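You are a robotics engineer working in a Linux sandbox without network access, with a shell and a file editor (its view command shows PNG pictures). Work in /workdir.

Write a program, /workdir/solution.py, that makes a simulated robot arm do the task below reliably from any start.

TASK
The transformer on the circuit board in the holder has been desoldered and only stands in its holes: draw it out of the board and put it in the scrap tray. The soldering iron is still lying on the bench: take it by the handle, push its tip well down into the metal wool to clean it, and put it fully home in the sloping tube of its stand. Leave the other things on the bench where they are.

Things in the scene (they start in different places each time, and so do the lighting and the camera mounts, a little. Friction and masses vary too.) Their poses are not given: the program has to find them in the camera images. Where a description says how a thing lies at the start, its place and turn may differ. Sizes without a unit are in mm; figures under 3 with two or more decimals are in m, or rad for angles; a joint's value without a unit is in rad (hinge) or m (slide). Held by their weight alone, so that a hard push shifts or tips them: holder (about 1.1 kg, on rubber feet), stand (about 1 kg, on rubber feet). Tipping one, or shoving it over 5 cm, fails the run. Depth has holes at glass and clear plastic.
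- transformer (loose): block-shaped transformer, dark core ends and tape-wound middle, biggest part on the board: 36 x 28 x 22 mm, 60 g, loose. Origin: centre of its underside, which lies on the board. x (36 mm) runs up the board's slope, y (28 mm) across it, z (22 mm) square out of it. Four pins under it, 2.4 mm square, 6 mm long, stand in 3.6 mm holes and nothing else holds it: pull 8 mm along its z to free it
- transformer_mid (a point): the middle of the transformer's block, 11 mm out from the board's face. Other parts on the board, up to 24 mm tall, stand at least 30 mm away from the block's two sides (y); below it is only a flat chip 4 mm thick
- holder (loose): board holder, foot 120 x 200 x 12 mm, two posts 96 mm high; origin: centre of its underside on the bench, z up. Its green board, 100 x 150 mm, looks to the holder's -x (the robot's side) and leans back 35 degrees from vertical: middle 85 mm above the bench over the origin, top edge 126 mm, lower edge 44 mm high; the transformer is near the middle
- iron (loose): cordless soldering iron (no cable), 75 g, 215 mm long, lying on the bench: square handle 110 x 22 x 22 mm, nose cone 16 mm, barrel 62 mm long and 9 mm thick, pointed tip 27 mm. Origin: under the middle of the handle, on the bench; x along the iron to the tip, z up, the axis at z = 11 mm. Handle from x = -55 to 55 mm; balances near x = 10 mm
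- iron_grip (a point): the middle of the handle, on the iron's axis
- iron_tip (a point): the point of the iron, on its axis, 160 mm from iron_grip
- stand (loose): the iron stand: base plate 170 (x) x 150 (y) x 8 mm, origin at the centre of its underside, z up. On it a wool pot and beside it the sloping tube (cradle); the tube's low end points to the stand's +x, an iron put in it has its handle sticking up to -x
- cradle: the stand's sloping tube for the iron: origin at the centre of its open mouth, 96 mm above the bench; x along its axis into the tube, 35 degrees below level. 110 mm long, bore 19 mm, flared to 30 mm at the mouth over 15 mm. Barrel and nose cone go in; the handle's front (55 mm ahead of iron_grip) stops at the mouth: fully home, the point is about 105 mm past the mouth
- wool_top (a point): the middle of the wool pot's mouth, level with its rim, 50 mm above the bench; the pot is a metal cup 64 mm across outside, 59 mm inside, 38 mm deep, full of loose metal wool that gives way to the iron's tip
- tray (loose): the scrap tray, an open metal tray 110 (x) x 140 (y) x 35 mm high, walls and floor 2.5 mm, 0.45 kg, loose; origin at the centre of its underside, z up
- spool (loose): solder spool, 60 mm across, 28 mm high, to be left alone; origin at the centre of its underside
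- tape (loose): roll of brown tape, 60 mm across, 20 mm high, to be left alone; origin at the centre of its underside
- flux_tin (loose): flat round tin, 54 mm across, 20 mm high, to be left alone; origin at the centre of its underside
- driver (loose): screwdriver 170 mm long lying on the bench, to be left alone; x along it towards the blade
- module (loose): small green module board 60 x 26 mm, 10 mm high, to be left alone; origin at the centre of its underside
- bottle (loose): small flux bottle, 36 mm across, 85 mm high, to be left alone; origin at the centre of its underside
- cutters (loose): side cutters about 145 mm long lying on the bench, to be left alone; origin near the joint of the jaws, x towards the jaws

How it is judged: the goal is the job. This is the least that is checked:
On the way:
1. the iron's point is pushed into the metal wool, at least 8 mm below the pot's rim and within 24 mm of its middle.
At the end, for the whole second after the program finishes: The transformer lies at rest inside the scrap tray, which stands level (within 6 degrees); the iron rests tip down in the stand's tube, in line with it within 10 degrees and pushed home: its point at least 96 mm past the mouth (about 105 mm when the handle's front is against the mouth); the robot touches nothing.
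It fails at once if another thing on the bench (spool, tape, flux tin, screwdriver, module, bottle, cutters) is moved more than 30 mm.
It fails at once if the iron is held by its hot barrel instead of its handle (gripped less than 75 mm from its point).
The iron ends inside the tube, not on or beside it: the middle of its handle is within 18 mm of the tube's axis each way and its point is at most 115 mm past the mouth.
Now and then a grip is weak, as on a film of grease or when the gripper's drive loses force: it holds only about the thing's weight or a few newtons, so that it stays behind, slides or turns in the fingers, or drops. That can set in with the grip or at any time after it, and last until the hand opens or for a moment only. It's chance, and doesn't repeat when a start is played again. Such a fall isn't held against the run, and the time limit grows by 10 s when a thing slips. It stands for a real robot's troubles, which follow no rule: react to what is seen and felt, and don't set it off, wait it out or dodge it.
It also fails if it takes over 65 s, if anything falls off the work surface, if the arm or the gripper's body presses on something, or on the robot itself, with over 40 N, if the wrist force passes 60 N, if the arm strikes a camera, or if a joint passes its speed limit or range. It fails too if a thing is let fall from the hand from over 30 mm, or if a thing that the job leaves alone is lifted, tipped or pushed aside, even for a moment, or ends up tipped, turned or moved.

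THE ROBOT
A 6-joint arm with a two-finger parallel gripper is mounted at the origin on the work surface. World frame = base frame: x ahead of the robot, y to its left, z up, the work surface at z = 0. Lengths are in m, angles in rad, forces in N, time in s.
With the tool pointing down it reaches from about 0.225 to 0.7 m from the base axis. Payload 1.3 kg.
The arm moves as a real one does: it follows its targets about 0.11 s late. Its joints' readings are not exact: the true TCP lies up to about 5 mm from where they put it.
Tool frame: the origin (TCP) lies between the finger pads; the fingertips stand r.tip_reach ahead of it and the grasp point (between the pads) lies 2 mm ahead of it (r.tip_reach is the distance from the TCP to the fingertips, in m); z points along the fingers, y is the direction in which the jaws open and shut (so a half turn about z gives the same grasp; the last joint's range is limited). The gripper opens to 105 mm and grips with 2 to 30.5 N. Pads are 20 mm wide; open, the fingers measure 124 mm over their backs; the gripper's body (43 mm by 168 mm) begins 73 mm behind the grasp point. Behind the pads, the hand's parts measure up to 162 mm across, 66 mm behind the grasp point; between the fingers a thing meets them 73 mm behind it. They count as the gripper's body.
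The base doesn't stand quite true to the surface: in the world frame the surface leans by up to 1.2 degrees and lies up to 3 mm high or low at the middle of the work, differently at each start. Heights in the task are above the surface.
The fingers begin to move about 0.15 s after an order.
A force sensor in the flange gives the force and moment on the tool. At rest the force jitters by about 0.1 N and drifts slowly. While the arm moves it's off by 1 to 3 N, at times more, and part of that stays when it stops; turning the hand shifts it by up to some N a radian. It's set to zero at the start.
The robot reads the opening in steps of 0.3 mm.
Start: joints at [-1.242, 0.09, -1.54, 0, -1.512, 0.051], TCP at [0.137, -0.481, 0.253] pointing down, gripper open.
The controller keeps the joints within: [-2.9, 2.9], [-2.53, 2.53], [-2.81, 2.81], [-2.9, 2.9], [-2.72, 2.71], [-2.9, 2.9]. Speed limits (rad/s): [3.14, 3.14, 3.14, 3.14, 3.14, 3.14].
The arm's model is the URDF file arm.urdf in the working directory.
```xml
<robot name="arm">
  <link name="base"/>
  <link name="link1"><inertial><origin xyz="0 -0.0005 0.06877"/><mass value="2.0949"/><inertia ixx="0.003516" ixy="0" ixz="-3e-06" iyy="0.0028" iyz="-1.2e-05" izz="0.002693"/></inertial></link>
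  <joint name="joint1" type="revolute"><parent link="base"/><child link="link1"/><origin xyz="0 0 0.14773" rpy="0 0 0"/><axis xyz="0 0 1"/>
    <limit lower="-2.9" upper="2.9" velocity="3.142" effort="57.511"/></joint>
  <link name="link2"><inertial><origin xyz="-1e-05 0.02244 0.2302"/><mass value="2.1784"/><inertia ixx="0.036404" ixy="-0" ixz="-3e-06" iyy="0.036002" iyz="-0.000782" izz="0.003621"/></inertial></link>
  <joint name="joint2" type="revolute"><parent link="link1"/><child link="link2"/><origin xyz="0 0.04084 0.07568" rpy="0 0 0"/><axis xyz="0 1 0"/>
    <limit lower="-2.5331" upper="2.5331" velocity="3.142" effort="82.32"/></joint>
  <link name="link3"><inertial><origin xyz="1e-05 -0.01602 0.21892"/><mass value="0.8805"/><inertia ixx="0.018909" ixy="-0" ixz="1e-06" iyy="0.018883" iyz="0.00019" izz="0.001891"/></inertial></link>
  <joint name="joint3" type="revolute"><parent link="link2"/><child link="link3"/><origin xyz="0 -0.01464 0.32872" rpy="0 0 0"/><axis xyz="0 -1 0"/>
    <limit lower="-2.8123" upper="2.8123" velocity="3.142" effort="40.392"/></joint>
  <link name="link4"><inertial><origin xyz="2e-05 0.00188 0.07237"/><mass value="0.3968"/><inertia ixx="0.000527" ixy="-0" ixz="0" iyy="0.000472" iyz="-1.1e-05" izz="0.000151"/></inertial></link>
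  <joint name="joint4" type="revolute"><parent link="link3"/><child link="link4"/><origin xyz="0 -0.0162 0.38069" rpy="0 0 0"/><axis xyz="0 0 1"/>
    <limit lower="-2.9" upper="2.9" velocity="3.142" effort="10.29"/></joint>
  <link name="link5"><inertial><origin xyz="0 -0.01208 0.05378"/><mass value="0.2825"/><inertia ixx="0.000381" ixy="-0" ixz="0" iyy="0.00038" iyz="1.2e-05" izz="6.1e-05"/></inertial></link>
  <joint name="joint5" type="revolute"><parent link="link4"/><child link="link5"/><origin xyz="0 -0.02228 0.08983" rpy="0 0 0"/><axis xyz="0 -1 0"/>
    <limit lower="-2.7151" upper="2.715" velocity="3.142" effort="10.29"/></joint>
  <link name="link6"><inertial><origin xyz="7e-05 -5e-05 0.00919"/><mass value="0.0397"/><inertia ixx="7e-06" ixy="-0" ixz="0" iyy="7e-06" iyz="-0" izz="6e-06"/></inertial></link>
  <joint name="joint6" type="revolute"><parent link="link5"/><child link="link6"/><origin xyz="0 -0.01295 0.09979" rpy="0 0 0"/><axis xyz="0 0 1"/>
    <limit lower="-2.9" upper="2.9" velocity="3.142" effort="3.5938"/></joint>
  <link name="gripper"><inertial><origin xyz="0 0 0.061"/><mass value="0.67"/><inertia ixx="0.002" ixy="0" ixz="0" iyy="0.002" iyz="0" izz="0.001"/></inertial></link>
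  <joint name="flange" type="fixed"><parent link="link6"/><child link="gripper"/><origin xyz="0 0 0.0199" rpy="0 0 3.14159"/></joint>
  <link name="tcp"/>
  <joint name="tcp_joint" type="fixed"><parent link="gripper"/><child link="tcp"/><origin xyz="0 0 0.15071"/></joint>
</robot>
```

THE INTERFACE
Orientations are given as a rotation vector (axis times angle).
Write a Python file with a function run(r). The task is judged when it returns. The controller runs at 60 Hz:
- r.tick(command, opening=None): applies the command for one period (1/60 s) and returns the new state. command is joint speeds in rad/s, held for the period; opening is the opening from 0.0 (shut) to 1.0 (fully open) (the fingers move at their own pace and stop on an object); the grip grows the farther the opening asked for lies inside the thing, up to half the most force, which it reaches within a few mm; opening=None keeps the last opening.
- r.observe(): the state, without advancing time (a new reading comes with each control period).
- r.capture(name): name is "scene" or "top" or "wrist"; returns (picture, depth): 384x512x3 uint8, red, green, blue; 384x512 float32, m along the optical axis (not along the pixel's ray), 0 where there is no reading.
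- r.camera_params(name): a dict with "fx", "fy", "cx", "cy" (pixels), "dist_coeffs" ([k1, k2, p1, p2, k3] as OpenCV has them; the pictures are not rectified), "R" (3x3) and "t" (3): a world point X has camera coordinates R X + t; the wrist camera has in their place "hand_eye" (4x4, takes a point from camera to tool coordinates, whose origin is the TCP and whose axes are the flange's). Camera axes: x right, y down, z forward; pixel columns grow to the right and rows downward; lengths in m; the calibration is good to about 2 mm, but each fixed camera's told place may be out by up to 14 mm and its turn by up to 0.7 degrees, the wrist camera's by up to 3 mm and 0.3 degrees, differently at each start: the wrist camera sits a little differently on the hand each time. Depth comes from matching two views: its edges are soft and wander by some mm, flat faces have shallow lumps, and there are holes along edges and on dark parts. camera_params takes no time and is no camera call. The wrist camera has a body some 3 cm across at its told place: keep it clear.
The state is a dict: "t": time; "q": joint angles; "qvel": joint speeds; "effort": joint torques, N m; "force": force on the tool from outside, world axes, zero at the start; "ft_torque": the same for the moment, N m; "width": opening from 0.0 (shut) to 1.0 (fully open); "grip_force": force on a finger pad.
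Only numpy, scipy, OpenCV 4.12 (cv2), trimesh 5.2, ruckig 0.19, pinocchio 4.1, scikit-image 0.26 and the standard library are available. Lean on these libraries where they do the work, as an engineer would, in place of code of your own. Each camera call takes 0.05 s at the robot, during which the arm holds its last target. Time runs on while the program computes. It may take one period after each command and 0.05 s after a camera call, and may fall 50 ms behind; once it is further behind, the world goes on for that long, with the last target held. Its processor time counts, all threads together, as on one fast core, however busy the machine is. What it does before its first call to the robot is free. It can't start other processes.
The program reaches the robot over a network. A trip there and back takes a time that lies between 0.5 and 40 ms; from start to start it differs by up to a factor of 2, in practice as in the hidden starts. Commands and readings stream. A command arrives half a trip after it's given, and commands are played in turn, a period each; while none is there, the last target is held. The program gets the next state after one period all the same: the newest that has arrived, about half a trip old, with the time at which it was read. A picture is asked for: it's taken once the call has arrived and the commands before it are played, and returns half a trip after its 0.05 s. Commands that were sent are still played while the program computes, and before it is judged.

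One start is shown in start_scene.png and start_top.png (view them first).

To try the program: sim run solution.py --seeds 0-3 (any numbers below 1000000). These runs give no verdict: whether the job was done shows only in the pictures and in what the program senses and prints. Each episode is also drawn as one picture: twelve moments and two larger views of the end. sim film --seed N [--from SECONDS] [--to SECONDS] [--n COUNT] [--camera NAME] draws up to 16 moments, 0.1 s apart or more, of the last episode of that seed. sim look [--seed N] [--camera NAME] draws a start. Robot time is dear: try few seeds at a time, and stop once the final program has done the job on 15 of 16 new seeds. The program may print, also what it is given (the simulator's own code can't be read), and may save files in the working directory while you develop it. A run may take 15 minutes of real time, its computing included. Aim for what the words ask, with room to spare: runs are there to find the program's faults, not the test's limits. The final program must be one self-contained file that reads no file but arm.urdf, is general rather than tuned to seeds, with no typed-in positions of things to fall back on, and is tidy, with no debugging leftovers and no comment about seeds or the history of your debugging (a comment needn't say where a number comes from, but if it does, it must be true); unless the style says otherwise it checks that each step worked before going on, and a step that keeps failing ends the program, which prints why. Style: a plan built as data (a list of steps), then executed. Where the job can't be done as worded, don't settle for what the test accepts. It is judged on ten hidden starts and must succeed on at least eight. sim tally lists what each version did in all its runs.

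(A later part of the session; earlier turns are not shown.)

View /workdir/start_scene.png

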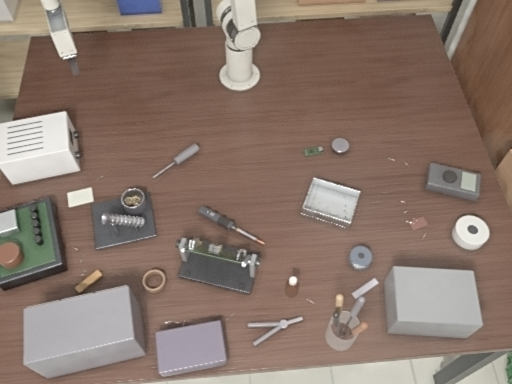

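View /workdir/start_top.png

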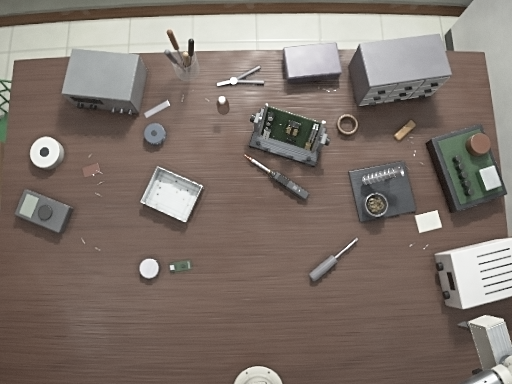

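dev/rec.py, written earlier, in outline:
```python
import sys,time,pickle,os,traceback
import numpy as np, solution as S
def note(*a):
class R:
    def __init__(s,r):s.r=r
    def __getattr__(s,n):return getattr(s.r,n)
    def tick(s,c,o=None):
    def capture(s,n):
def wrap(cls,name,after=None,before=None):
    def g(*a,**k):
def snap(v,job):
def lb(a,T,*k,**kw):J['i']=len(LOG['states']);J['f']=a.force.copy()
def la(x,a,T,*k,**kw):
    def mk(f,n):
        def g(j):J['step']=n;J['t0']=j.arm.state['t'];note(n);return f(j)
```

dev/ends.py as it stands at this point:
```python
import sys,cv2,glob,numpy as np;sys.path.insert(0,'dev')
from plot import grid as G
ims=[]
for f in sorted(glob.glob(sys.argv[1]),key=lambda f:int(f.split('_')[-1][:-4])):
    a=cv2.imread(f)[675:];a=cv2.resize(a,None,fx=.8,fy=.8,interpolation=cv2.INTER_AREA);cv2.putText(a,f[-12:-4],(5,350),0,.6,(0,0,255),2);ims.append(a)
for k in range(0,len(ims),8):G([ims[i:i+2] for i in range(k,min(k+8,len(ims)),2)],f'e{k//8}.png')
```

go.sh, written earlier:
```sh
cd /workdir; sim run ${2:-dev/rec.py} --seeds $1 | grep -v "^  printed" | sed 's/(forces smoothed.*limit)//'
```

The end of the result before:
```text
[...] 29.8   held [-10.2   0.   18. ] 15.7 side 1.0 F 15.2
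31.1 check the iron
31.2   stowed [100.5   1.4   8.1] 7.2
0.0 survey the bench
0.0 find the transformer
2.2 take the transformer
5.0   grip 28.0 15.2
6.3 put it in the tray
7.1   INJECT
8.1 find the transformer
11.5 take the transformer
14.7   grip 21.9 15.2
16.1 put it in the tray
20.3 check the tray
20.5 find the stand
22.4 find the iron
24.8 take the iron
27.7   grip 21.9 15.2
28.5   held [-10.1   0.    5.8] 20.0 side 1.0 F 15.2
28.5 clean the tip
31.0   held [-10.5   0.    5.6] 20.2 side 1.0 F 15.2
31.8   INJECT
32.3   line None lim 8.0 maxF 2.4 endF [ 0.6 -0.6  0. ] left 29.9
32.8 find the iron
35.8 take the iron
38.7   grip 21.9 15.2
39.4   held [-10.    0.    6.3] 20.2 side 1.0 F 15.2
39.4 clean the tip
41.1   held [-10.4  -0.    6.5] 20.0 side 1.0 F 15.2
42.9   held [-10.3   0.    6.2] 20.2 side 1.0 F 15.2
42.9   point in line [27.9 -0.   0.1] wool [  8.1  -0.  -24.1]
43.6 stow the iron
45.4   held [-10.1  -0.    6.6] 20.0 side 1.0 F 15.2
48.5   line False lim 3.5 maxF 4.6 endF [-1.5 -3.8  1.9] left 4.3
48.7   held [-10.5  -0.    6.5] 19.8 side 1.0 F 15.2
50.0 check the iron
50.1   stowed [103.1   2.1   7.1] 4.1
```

```bash
cd /workdir; cat > dev/f4.py <<'E'
import sys;sys.path.insert(0,'/workdir/dev')
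from rec import *
ch=S.Job.check_hold;ih=S.Job.is_home;n={'c':0,'h':0}
def c(j):
    ch(j);n['c']+=1
    if n['c']==2:raise S.BadGrip('forced')
def h(j,i):
    if j.depth_in_tube(i):
        n['h']+=1
        if n['h']<=2:return False
    return ih(j,i)
S.Job.check_hold=c;S.Job.is_home=h
E
rm data/run_*.txt; bash dev/go.sh 15 dev/f4.py; tail -n +10 data/run_*.txt; python3 dev/ends.py 'pics/film_7[4-7]_*.png'
```

View /workdir/e0.png

```bash
cd /workdir; sed -n '/^# -* job/,$p' solution.py; awk 'length>125' solution.py | wc -l; wc -l solution.py
```

```text
seed 15: ran (47.28 s, 1.24 s of it while the program computed)
  peaks : {'wrist_N': 6.21, 'joint_speed': 0.73}
    21.0 s, clean the tip: forced
    The iron's point is 104 mm past the tube's mouth.
    39.3 s, check the iron: the iron is not home in its tube
    The iron's point is 104 mm past the tube's mouth.
    Done after 45.8 s.
    tag 644_157
seed 15 drawn, picture: /workdir/pics/film_77_15.png
1 run
11.3 find the stand
14.1 find the iron
15.8 take the iron
17.8   line True lim 9.0 maxF 1.8 endF [ 0.2  1.  -0. ] left 0.0
18.4   grip 21.9 15.2
19.2   held [-8.9  0.   7.2] 20.2 side 1.0 F 15.2
19.2 clean the tip
20.9   held [-8.9 -0.   7.2] 20.0 side 1.0 F 15.2
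23.2   line True lim 5.0 maxF 1.7 endF [-0.3 -0.4  0.6] left 0.0
24.5 find the iron
25.1 take the iron
26.8   line True lim 9.0 maxF 2.2 endF [0.9 0.1 0.2] left 0.0
27.4   grip 21.9 15.2
28.2   held [-9.   0.   6.2] 20.4 side 1.0 F 15.2
28.2 clean the tip
29.9   held [-8.6  0.   6.4] 20.2 side 1.0 F 15.2
31.6   line True lim 8.0 maxF 1.8 endF [-0.6  0.1  0. ] left 0.0
31.8   held [-8.6  0.   6.4] 20.2 side 1.0 F 15.2
31.8   point in line [27.6 -0.2  0.2] wool [  7.9  -0.2 -23.8]
32.6 stow the iron
34.3   held [-8.6  0.   6.4] 20.2 side 1.0 F 15.2
36.6   line True lim 7.0 maxF 2.1 endF [ 0.5  0.3 -0.3] left 0.0
37.6   line False lim 3.5 maxF 4.8 endF [ 1.1 -4.6  0.7] left 2.5
37.8   held [-8.9  0.   6. ] 20.4 side 1.0 F 15.2
39.1 check the iron
39.3   stowed [103.8  -0.9   8.5] 4.4
39.9 find the iron
40.6   stowed [103.3  -3.5   8.8] 4.8
40.6 take the iron
42.2   line True lim 9.0 maxF 2.0 endF [ 0.5  1.1 -0.1] left 0.0
42.8   grip 22.2 15.1
42.8 stow the iron
43.1   line True lim 7.0 maxF 2.7 endF [-0.4  0.3 -2. ] left 0.0
44.1   line False lim 3.5 maxF 4.3 endF [ 0.9 -4.1  0.8] left 2.9
44.3   held [-7.7 -0.   6.6] 20.8 side 1.0 F 15.1
45.6 check the iron
45.7   stowed [104.2  -0.5   8.1] 4.2
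```

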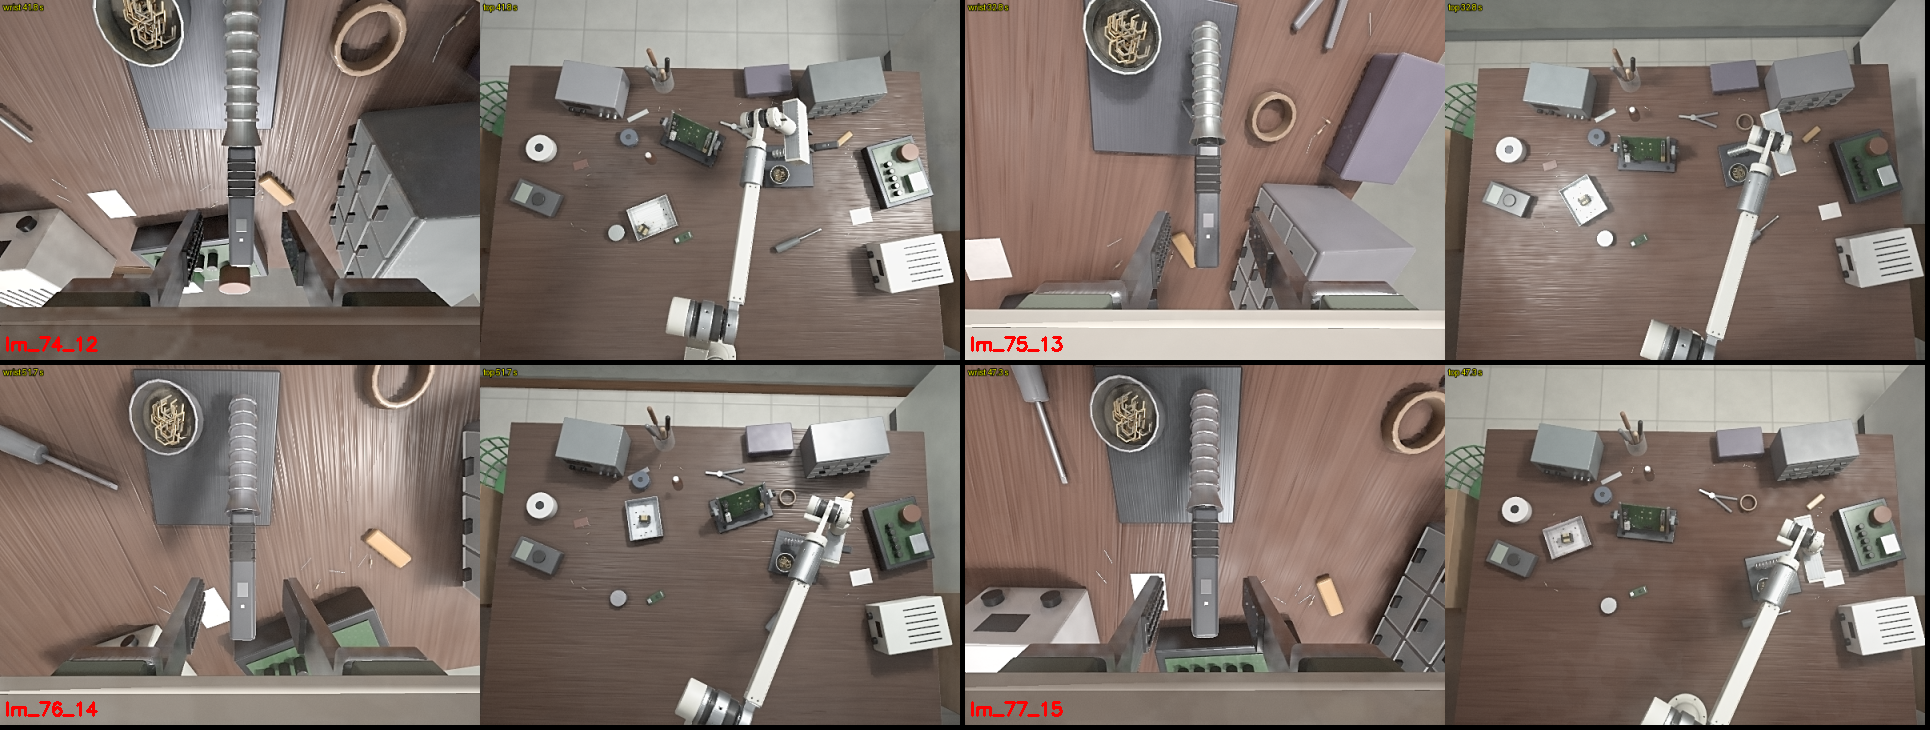

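```text
# ------------------------------------------------------------------------------------------------ job

def grasp_pose(thing, centre, depth, lean, side):
    """Fingers across the thing's y, in line with the point `centre`, their tips `depth` below that point.

    They lean by `lean` towards the thing's x; `side` (+1 or -1) puts the camera at that end of the thing.
    """
    z = np.array([np.sin(lean), 0, -np.cos(lean)])
    back = FINGERTIP + (PAD_HALF_WIDTH * abs(np.sin(lean)) - depth) / np.cos(lean)
    return thing @ frame(centre - back * z, z, side * AHEAD)


def backed(T, distance):
    return T @ shift(z=-distance)


def iron_at(point_pose, depth):
    """The iron's pose when its point is `depth` along the x axis of `point_pose`."""
    return point_pose @ shift(x=depth - IRON_POINT)


class Job:
    """What is known about the bench, and the actions that the plan's steps are made of."""
    BLOCK_OPENING, IRON_OPENING = 0.052, 0.048

    def __init__(self, robot):
        self.kin = Kinematics()
        self.robot, self.arm = robot, Arm(robot, self.kin)
        top, wrist = robot.camera_params("top"), robot.camera_params("wrist")
        self.top_lens, self.top_pose = Lens(top), inv(pose(top["R"], top["t"]))
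        self.wrist_lens, self.hand_eye = Lens(wrist), np.array(wrist["hand_eye"])
        self.terrain = None
        self.rough = {}                 # poses in the overhead map
        self.tray = self.stand = None   # poses by the wrist camera
        self.background = None          # heights of the bench without the iron
        self.iron = None                # where the iron is thought to be; None when it has to be searched for
        self.iron_rest = None           # where it lay at first: a clear place to put it down
        self.grasp = None               # tool pose for taking the transformer
        self.way_out = None             # direction in which the transformer comes free
        self.block_footing = None       # frame under the transformer, z up when it stands
        self.block_sides = None         # widths at which the fingers may meet it
        self.held = None                # pose of the carried thing in the tool frame
        self.tube = None                # the line along which the iron went into the tube
        self.hold_in_tube = None        # and how it was held then
        self.cargo = None               # points on the carried thing in its own frame
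        self.block_moved = self.block_in_tray = self.tip_clean = self.iron_home = self.searched_in_vain = False

    # ---- looking and travelling

    def overview(self):
        return BenchMap(View(self.top_lens, self.top_pose, *self.robot.capture("top")))

    def look(self):
        self.arm.come_to_rest()
        return self.snapshot()

    def snapshot(self):
        rgb, depth = self.robot.capture("wrist")
        self.arm.state = self.robot.observe()
        tool = self.arm.tool
        return View(self.wrist_lens, tool @ self.hand_eye, rgb, depth, tool)

    def expected(self, outline):
        """Where the overhead map puts a thing, corrected by what the wrist camera has shown of that map's error."""
        rough = self.rough[outline.name]
        return self.terrain.plane @ shift(*(rough[:2, 3] + self.terrain.offset)) @ turn("z", heading(rough))

    def clearance(self, poses, opening):
        return self.terrain.headroom(poses, hand_points(opening)).min()

    def travel(self, T):
        """Go to T through the air, rising at either end as far as it takes to clear what is on the bench."""
        goal, start = self.kin.solve(T), self.arm.target
        if goal is None:
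            raise StepFailed("the place to go to is out of reach")
        points = hand_points(max(self.arm.opening, self.arm.width))
        if self.arm.gripped:
            points = np.vstack([points, apply(self.held, self.cargo)])
        options = []
        for rises in sorted(itertools.product((0, 0.05, 0.1, 0.16), repeat=2), key=sum):
            vias = [self.kin.track(moved(end, rise * UP), q)
                    for end, q, rise in zip((start, T), (self.arm.q, goal), rises) if rise]
            if any(q is None or (np.abs(q) > self.kin.LIMITS).any() for q in vias):
                continue
            path = blended_path([self.arm.q, *vias, goal])
            poses = np.array([start, *map(self.kin.tool, path[::3]), T])
            room = self.terrain.headroom(poses, points)
            near_ends = [room[end] - 0.004 + 0.25 * norm(poses[:, :3, 3] - poses[end, :3, 3], axis=1) for end in (0, -1)]
            options.append(((room - np.minimum(np.minimum(*near_ends), 0.03)).min(), path))
            if options[-1][0] >= 0:
                break
        spare, path = max(options, key=lambda option: option[0])
        if spare < -0.02:
            raise StepFailed("there is no clear way to the next place")
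        self.arm.follow(path)

    def nearest(self, poses):
        """Of the reachable poses, the one that takes the least joint travel."""
        options = [(norm(q - self.arm.q), i) for i, q in enumerate(map(self.kin.solve, poses)) if q is not None]
        if not options:
            raise StepFailed("the place to go to is out of reach")
        return poses[min(options)[1]]

    def look_from_above(self, point, distance, yaws):
        """Take a wrist picture of a point from as nearly straight above as the arm's reach allows."""
        outward = point * [1, 1, 0] / norm(point[:2])
        for slant in (0.0, 0.2, 0.4):
            sight = (slant * outward - UP) / np.hypot(slant, 1)
            poses = [frame(point - distance * sight, sight, turn("z", yaw)[:3, 0]) @ turn("z", np.pi / 2) @ inv(self.hand_eye)
                     for yaw in yaws]
            if any(self.kin.reaches(T) for T in poses):
                break
        self.travel(self.nearest(poses))
        return self.look()

    def views_of_changes(self):
        """Draw the arm out of the overhead camera's way, then look closely at each place that has risen."""
        bearing, roll = self.arm.q[0], np.clip(self.arm.q[5], -2.5, 2.5)
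        if self.searched_in_vain:
            bearing -= np.copysign(1.0, bearing)
        self.travel(turn("z", bearing) @ frame(np.array([0.26, 0, 0.24]), -UP, AHEAD) @ turn("z", roll))
        self.arm.come_to_rest()
        for place in self.terrain.risen_places(self.overview()):
            if self.block_in_tray and norm(place[:2] - self.tray[:2, 3]) < 0.04:
                continue
            view = self.look_from_above(place, 0.3, rad(np.arange(0, 360, 45)))
            close = BenchMap(view)
            self.terrain.update(close)
            yield place, view, close
        self.searched_in_vain = True

    def take(self, grasp, opening, widths):
        """Approach a grasp along the fingers and close on the thing."""
        self.arm.opening = opening
        self.travel(backed(grasp, 0.055))
        self.arm.wait(0.15)
        if not self.arm.line(grasp, 0.09, limit=9.0):
            raise StepFailed("the fingers met something on the way in")
        self.arm.settle()
        self.arm.grip(*widths)

    # ---- steps: the bench

    def survey(self):
        overview = self.overview()
        self.hand_eye = shift(*-mount_error(self.snapshot())) @ self.hand_eye
        self.rough = {outline.name: overview.find(outline) for outline in (HOLDER, STAND, TRAY, IRON)}
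        self.terrain = Terrain(overview)

    # ---- steps: the transformer

    def find_transformer(self):
        self.arm.opening = MAX_OPENING
        if self.block_moved or not self.find_on_board():
            self.find_fallen_block()

    def find_on_board(self):
        """The fingers come in steeper than the board's normal, which keeps the wrist off its singularity."""
        holder = self.expected(HOLDER)
        leans = -rad([25, 32, 18])
        self.travel(self.first_reachable(
            [backed(grasp_pose(holder @ BOARD, 0.011 * UP, 0.0, lean, 1), 0.115)] for lean in leans)[0])
        block = measure_mounted_block(self.look(), holder)
        if block is None:
            return False
        grasps = (grasp_pose(block, 0.013 * UP, 0.013 - TIP_GAP, lean, 1) for lean in leans)
        self.grasp = self.first_reachable([T, backed(T, 0.055)] for T in grasps)[0]
        self.way_out, self.block_footing = block[:3, 2], block @ shift(z=-PIN_LENGTH)
        self.block_sides = BLOCK[1] - 0.004, BLOCK[1] + 0.004
        return True

    def find_fallen_block(self):
        for place, view, close in self.views_of_changes():
            block = measure_loose_block(view, close.plane, place, 0.06)
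            if block is None:
                continue
            self.block_moved = True
            if norm(place[:2] - self.expected(TRAY)[:2, 3]) < 0.09:
                self.locate_tray(close)
                self.block_in_tray = (np.abs(apply(inv(self.tray), block[0][:3, 3])[:2]) < TRAY_INSIDE - 0.005).all()
            if not self.block_in_tray:
                self.plan_loose_grasp(*block)
            return
        raise StepFailed("the transformer is nowhere to be seen")

    def plan_loose_grasp(self, top, sides):
        """Choose a grasp on a fallen transformer: deep, upright and across sides without pins, as far as there is room."""
        options = []
        for quarter, lean, depth in itertools.product(range(4), rad([0, -20, 20, -40, 40]), (0.017, 0.011)):
            width = sides[1 - quarter % 2]
            T = grasp_pose(top @ turn("z", quarter * np.pi / 2), -0.008 * UP, depth - 0.008, lean, 1)
            way_in = [backed(T, d) for d in (0, 0.02, 0.055)]
            if self.clearance(way_in, width + 0.022) > 0.002 and self.kin.reaches(*way_in):
                pins_in_the_way = width < 0.025
                cost = abs(lean) - 60 * depth + pins_in_the_way + 0.1 * norm(self.kin.solve(T) - self.arm.q)
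                options.append((cost, T, width))
        if not options:
            raise StepFailed("the transformer lies where the fingers cannot get at it")
        _, self.grasp, width = min(options, key=lambda option: option[0])
        height = apply(inv(self.terrain.plane), top[:3, 3])[2]
        self.way_out, self.block_footing = UP, top @ shift(z=-min(height, BLOCK[0]))
        self.block_sides = 0.018, width + 0.006

    def take_transformer(self):
        self.take(self.grasp, self.block_sides[1] + 0.018, self.block_sides)
        self.held, self.cargo = inv(self.arm.target) @ self.block_footing, BLOCK_HULL
        if not self.arm.line(moved(self.arm.target, 0.014 * self.way_out), 0.025, limit=14.0, give=True, firm_for=0.005):
            raise BadGrip("the transformer does not come free")
        self.arm.line(moved(self.arm.target, 0.035 * self.way_out + 0.03 * UP), 0.15)

    def put_in_tray(self):
        self.block_moved = True
        self.travel(backed(self.tray_release_pose(self.expected(TRAY)), 0.14))
        self.locate_tray(BenchMap(self.look()))
        release = self.tray_release_pose(self.tray)
        self.travel(moved(release, 0.045 * UP))
        self.arm.wait(0.15)
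        self.arm.line(release, 0.07, limit=5.0)
        self.arm.come_to_rest()
        if (inv(self.tray) @ self.arm.tool @ self.held)[2, 3] > 0.02:
            self.arm.line(moved(release, 0.06 * UP), 0.15)
            raise StepFailed("the transformer met something above the tray's floor")
        self.arm.move_fingers(self.arm.width + 0.018)
        self.arm.line(moved(self.arm.target, 0.05 * UP), 0.25)
        self.arm.opening = MAX_OPENING
        self.travel(backed(release, 0.12))

    def locate_tray(self, close):
        self.tray = close.find(TRAY, near=self.expected(TRAY))
        self.terrain.update(close, self.tray[:2, 3] - self.rough[TRAY.name][:2, 3])

    def tray_release_pose(self, tray):
        """Stands the transformer just above the middle of the tray's floor."""
        poses = [tray @ shift(z=TRAY_FLOOR + 0.002) @ turn("z", yaw) @ inv(self.held) for yaw in rad(np.arange(0, 360, 20))]
        return self.nearest([T for T in poses if self.kin.reaches(T, backed(T, 0.15))
                             and self.clearance([backed(T, 0.14)], MAX_OPENING) > 0.02])

    def check_tray(self):
        view = self.look()
        p = view.points(self.tray)
        inside = view.scene & (np.abs(p[..., :2]) < TRAY_INSIDE - 0.006).all(-1) & (np.abs(p[..., 2] - 0.032) < 0.014)
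        if not blobs(inside, p, 300):
            raise StepFailed("the transformer is not in the tray")
        self.block_in_tray = True

    # ---- steps: the iron

    def find_stand(self):
        guess = self.expected(STAND)
        view = self.look_from_above(apply(guess, 0.05 * UP), 0.28, [heading(guess)])
        close = BenchMap(view)
        self.stand = measure_stand(view, close.find(STAND, near=guess))
        self.terrain.update(close, self.stand[:2, 3] - self.rough[STAND.name][:2, 3])
        self.iron = self.expected(IRON) @ shift(z=HANDLE_RADIUS)
        self.terrain.forget(IRON, self.rough[IRON.name])
        on_stand = norm(close.PLACES - self.stand[:2, 3], axis=-1) < 0.11
        self.background = np.where(on_stand & close.seen, self.terrain.tops, self.terrain.rough_tops())

    def find_iron(self):
        guess, self.iron = self.iron, None
        self.arm.opening = MAX_OPENING
        if guess is not None:
            self.iron = self.find_iron_near(guess)
        if self.iron is None:
            views = self.views_of_changes()
            fits = (measure_lying_iron(view, close, self.background, place) for place, view, close in views)
            self.iron = next((T for T in fits if T is not None), None)
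        if self.iron is None:
            raise StepFailed("the iron is nowhere to be seen")
        if self.iron_rest is None:
            self.iron_rest = self.iron
        self.iron_home = self.tip_clean and self.is_home(self.iron)

    def find_iron_near(self, guess):
        self.travel(backed(self.iron_grasp(guess, must_be_clear=False), 0.12))
        view = self.look()
        close = BenchMap(view)
        self.terrain.update(close)
        if self.depth_in_tube(guess) > 0:
            return self.measure_stowed_iron(view)
        return measure_lying_iron(view, close, self.background, guess[:3, 3])

    def without_tube(self, view):
        """The view with the tube blanked out, as it is easily taken for more of the iron's handle."""
        p = view.points(self.stand @ CRADLE)
        view.blank((p[..., 0] > -0.002) & (norm(p[..., 1:], axis=-1) < 0.025))
        return view

    def measure_stowed_iron(self, view):
        guess = iron_at(self.tube, HOME_DEPTH - 0.015)
        return measure_iron(self.without_tube(view), guess, (0.03, 0.008, 0.012, 0.18, 0.1))

    def depth_in_tube(self, iron):
        """How far the iron's point is past the tube's mouth; zero if it is not in the tube."""
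        point, grip = apply(inv(self.stand @ CRADLE) @ iron, [IRON_POINT * AHEAD, np.zeros(3)])
        inside = self.tube is not None and point[0] > 0 and norm(point[1:]) < 0.018 and norm(grip[1:]) < 0.035
        return point[0] if inside else 0.0

    def is_home(self, iron):
        askew = angle_between(iron[:3, 0], (self.stand @ CRADLE)[:3, 0])
        return -0.0075 < self.depth_in_tube(iron) - HOME_DEPTH < 0.01 and askew < rad(9)

    def iron_grasp(self, iron, must_be_clear=True):
        """A grasp, if possible at the balance point, that also lets the arm reach the wool and the tube.

        Leaning the fingers towards the point means less tilt of the hand later, and with the camera at
        the point's end the barrel stays in view.
        """
        if self.depth_in_tube(iron):
            return iron @ inv(self.hold_in_tube)
        fallback = None
        holds = (IRON_BALANCE, TIP_GAP), (IRON_BALANCE, 0.009), (-0.01, 0.005), (0.025, 0.005), (-0.03, 0.005)
        for (x, gap), side, lean in itertools.product(holds, (1, -1), rad([20, 10, 0, -10, 30])):
            T = grasp_pose(iron, x * AHEAD, HANDLE_RADIUS - gap, lean, side)
            clear = self.clearance([backed(T, d) for d in (0, 0.02, 0.055)], self.IRON_OPENING) > 0.001
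            if not clear and (must_be_clear or fallback is not None):
                continue
            held = inv(T) @ iron
            if (self.kin.reaches(T, backed(T, 0.12)) and self.tube_line(held) is not None
                    and (self.tip_clean or self.wool_line(held) is not None)):
                if clear:
                    return T
                if self.clearance([backed(T, 0.12)], MAX_OPENING) > 0.02:
                    fallback = T
        if fallback is None:
            raise StepFailed("the iron lies where the fingers cannot get at it")
        return fallback

    def first_reachable(self, ways):
        for way in ways:
            if self.kin.reaches(*way):
                return way
        raise StepFailed("the place to go to is out of reach")

    def first_clear_line(self, lines, held, depths):
        for line in lines:
            poses = [iron_at(line, depth) @ inv(held) for depth in depths]
            if self.kin.reaches(*poses) and self.clearance(poses, 0.03) > 0.015:
                return line
        return None

    def wool_line(self, held):
        """A frame at the wool's top whose x is the line along which the iron goes in; None if none is in reach."""
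        lines = (self.stand @ shift(*WOOL_TOP) @ turn("z", yaw) @ shift(x=-0.006) @ turn("y", slope)
                 for slope in rad([60, 52]) for yaw in rad([0, -25, 25, -50, 50, -80, 80]))
        return self.first_clear_line(lines, held, (-0.04, 0.03))

    def tube_line(self, held):
        """The line into the tube, rolled about its axis as far as the arm's reach needs; None if out of reach."""
        lines = (self.stand @ SEAT @ turn("x", roll) for roll in rad([0, -15, 15, -30, 30]))
        return self.first_clear_line(lines, held, (-0.04, 0.04, HOME_DEPTH + 0.01))

    def take_iron(self):
        self.take(self.iron_grasp(self.iron), self.IRON_OPENING, (0.018, 0.027))
        held = inv(self.arm.tool) @ self.iron
        self.held = frame(held[:3, 3] * [1, 0, 1], held[:3, 2] * [1, 0, 1], held[:3, 0] * [1, 0, 1])
        self.cargo = IRON_HULL
        if not self.depth_in_tube(self.iron):
            self.arm.line(moved(self.arm.target, 0.05 * UP), 0.2, firm_for=0.05)
            self.iron = None
            self.check_hold()

    def measure_hold(self):
        """Measure the iron's pose in the hand anew."""
        view = self.without_tube(self.look())
        iron = measure_iron(view, view.tool @ self.held, (0.048, 0, 0.012, 1.2, 0))
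        if iron is None:
            raise BadGrip("the iron is not to be seen in the hand")
        self.held = inv(view.tool) @ iron

    def check_hold(self):
        before = self.held
        self.measure_hold()
        slid, turned = norm(self.held[:3, 3] - before[:3, 3]), angle_between(self.held[:3, 0], before[:3, 0])
        if slid > 0.008 or turned > rad(7):
            raise BadGrip(f"the iron slid {1000 * slid:.0f} mm and turned {np.degrees(turned):.0f} degrees in the fingers")

    def tool_for(self, line, depth):
        return iron_at(line, depth) @ inv(self.held)

    def point_in(self, origin):
        """Where the held iron's point is now, in the given frame."""
        return apply(inv(origin) @ self.arm.tool @ self.held, IRON_POINT * AHEAD)

    def line_up(self, line, distance):
        """Bring the iron onto a line, its point `distance` short of the origin, as it really sits in the hand."""
        if line is None:
            raise BadGrip("held like this, the iron cannot be brought into line")
        self.travel(self.tool_for(line, -distance - 0.015))
        self.check_hold()
        self.arm.line(self.tool_for(line, -distance), 0.1)
        self.arm.settle()

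    def draw_back(self, line, depth):
        """Draw the iron back along a line until its point is at `depth`."""
        self.arm.line(moved(self.arm.target, (depth - self.point_in(line)[0]) * line[:3, 0]), 0.15)

    def clean_tip(self):
        line = self.wool_line(self.held)
        self.line_up(line, 0.015)
        self.arm.line(self.tool_for(line, WOOL_DEPTH / -line[2, 0]), 0.05, limit=8.0)
        try:
            self.measure_hold()
            point = self.point_in(self.stand) - WOOL_TOP
            self.tip_clean = point[2] < -0.016 and norm(point[:2]) < 0.017
        finally:
            self.draw_back(line, -0.035)
        if not self.tip_clean:
            raise BadGrip(f"the point got {-1000 * point[2]:.0f} mm into the wool, {1000 * norm(point[:2]):.0f} mm off its middle")

    def stow_iron(self):
        if self.iron is None:
            self.tube = self.tube_line(self.held)
            self.line_up(self.tube, 0.012)
            self.hold_in_tube = self.held
        line = self.tube
        self.iron = iron_at(line, HOME_DEPTH)
        if self.arm.line(self.tool_for(line, HOME_DEPTH - 0.007), 0.08, limit=7.0, give=True):
            self.arm.wait(0.15)
            self.arm.line(self.tool_for(line, HOME_DEPTH + 0.006), 0.012, limit=3.5)
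        try:
            self.measure_hold()
            if self.depth_in_tube(self.arm.tool @ self.held) < 0.07:
                raise BadGrip("the iron did not go down the tube")
        except BadGrip:
            self.iron = None
            self.draw_back(line, -0.03)
            raise
        self.arm.move_fingers(self.IRON_OPENING)
        self.arm.line(backed(self.arm.target, 0.07), 0.2)

    def check_iron(self):
        self.iron = self.measure_stowed_iron(self.look())
        if self.iron is None:
            raise StepFailed("the iron is not in its stand")
        print(f"The iron's point is {1000 * self.depth_in_tube(self.iron):.0f} mm past the tube's mouth.")
        if not self.is_home(self.iron):
            raise StepFailed("the iron is not home in its tube")

    # ---- recovery

    def lay_iron_down(self):
        """Put the iron down where it lay at first or, if the hand does not fit there as it holds it now, close by."""
        self.terrain.tops = self.background
        places = [moved(self.iron_rest, -back * AHEAD) @ turn("z", yaw)
                  for back in (0, 0.06, 0.12) for yaw in rad([0, 30, -30, 60, -60, 90, -90, 180])]

        def has_room(place):
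            tool = place @ inv(self.held)
            return (self.kin.reaches(tool, moved(tool, 0.1 * UP)) and self.clearance([tool], self.IRON_OPENING) > -0.008
                    and self.terrain.headroom([place], IRON_HULL)[0] > -0.006)

        place = next(filter(has_room, places), self.iron_rest)
        down = place @ inv(self.held)
        self.travel(moved(down, 0.022 * UP))
        self.iron = place
        self.arm.wait(0.15)
        self.arm.line(down, 0.05, limit=5.0)
        self.arm.come_to_rest()

    def recover(self, failure):
        """Unless the hand still has a sound grip, leave it empty and clear of things."""
        if self.arm.gripped and not isinstance(failure, BadGrip):
            return
        if self.arm.gripped and self.cargo is IRON_HULL and self.iron is None:
            self.lay_iron_down()
        self.arm.move_fingers(max(self.arm.width + 0.018, 0.04))
        if self.clearance([self.arm.target], self.arm.opening) < 0.03:
            self.arm.line(backed(self.arm.target, 0.05), 0.2)


# ----------------------------------------------------------------------------------------------- plan

@dataclass
class Step:
    name: str
    action: Callable
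    if_empty_handed: str = None                   # the step to go back to when a failure leaves the hand empty
    needless: Callable = lambda job: False


PLAN = [
    Step("survey the bench", Job.survey),
    Step("find the transformer", Job.find_transformer),
    Step("take the transformer", Job.take_transformer, "find the transformer", lambda job: job.block_in_tray),
    Step("put it in the tray", Job.put_in_tray, "find the transformer", lambda job: job.block_in_tray),
    Step("check the tray", Job.check_tray, "find the transformer", lambda job: job.block_in_tray),
    Step("find the stand", Job.find_stand),
    Step("find the iron", Job.find_iron),
    Step("take the iron", Job.take_iron, "find the iron", lambda job: job.iron_home),
    Step("clean the tip", Job.clean_tip, "find the iron", lambda job: job.tip_clean),
    Step("stow the iron", Job.stow_iron, "find the iron", lambda job: job.iron_home),
    Step("check the iron", Job.check_iron, "find the iron", lambda job: job.iron_home),
]
MOST_TRIES = 5


def run(r):
    job = Job(r)
    names = [step.name for step in PLAN]
    failures = dict.fromkeys(names, 0)
    index, trouble = 0, None
    while index < len(PLAN):
        try:
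            if trouble is not None:
                job.recover(trouble)
                trouble = None
                if PLAN[index].if_empty_handed and not job.arm.gripped:
                    index = names.index(PLAN[index].if_empty_handed)
            if not PLAN[index].needless(job):
                PLAN[index].action(job)
            index += 1
        except StepFailed as failure:
            trouble, name = failure, names[index]
            failures[name] += 1
            print(f"{job.arm.state['t']:.1f} s, {name}: {failure}")
            if failures[name] == MOST_TRIES:
                print(f"Giving up: '{name}' failed {MOST_TRIES} times.")
                return
    print(f"Done after {job.arm.state['t']:.1f} s.")
3
1242 solution.py
```

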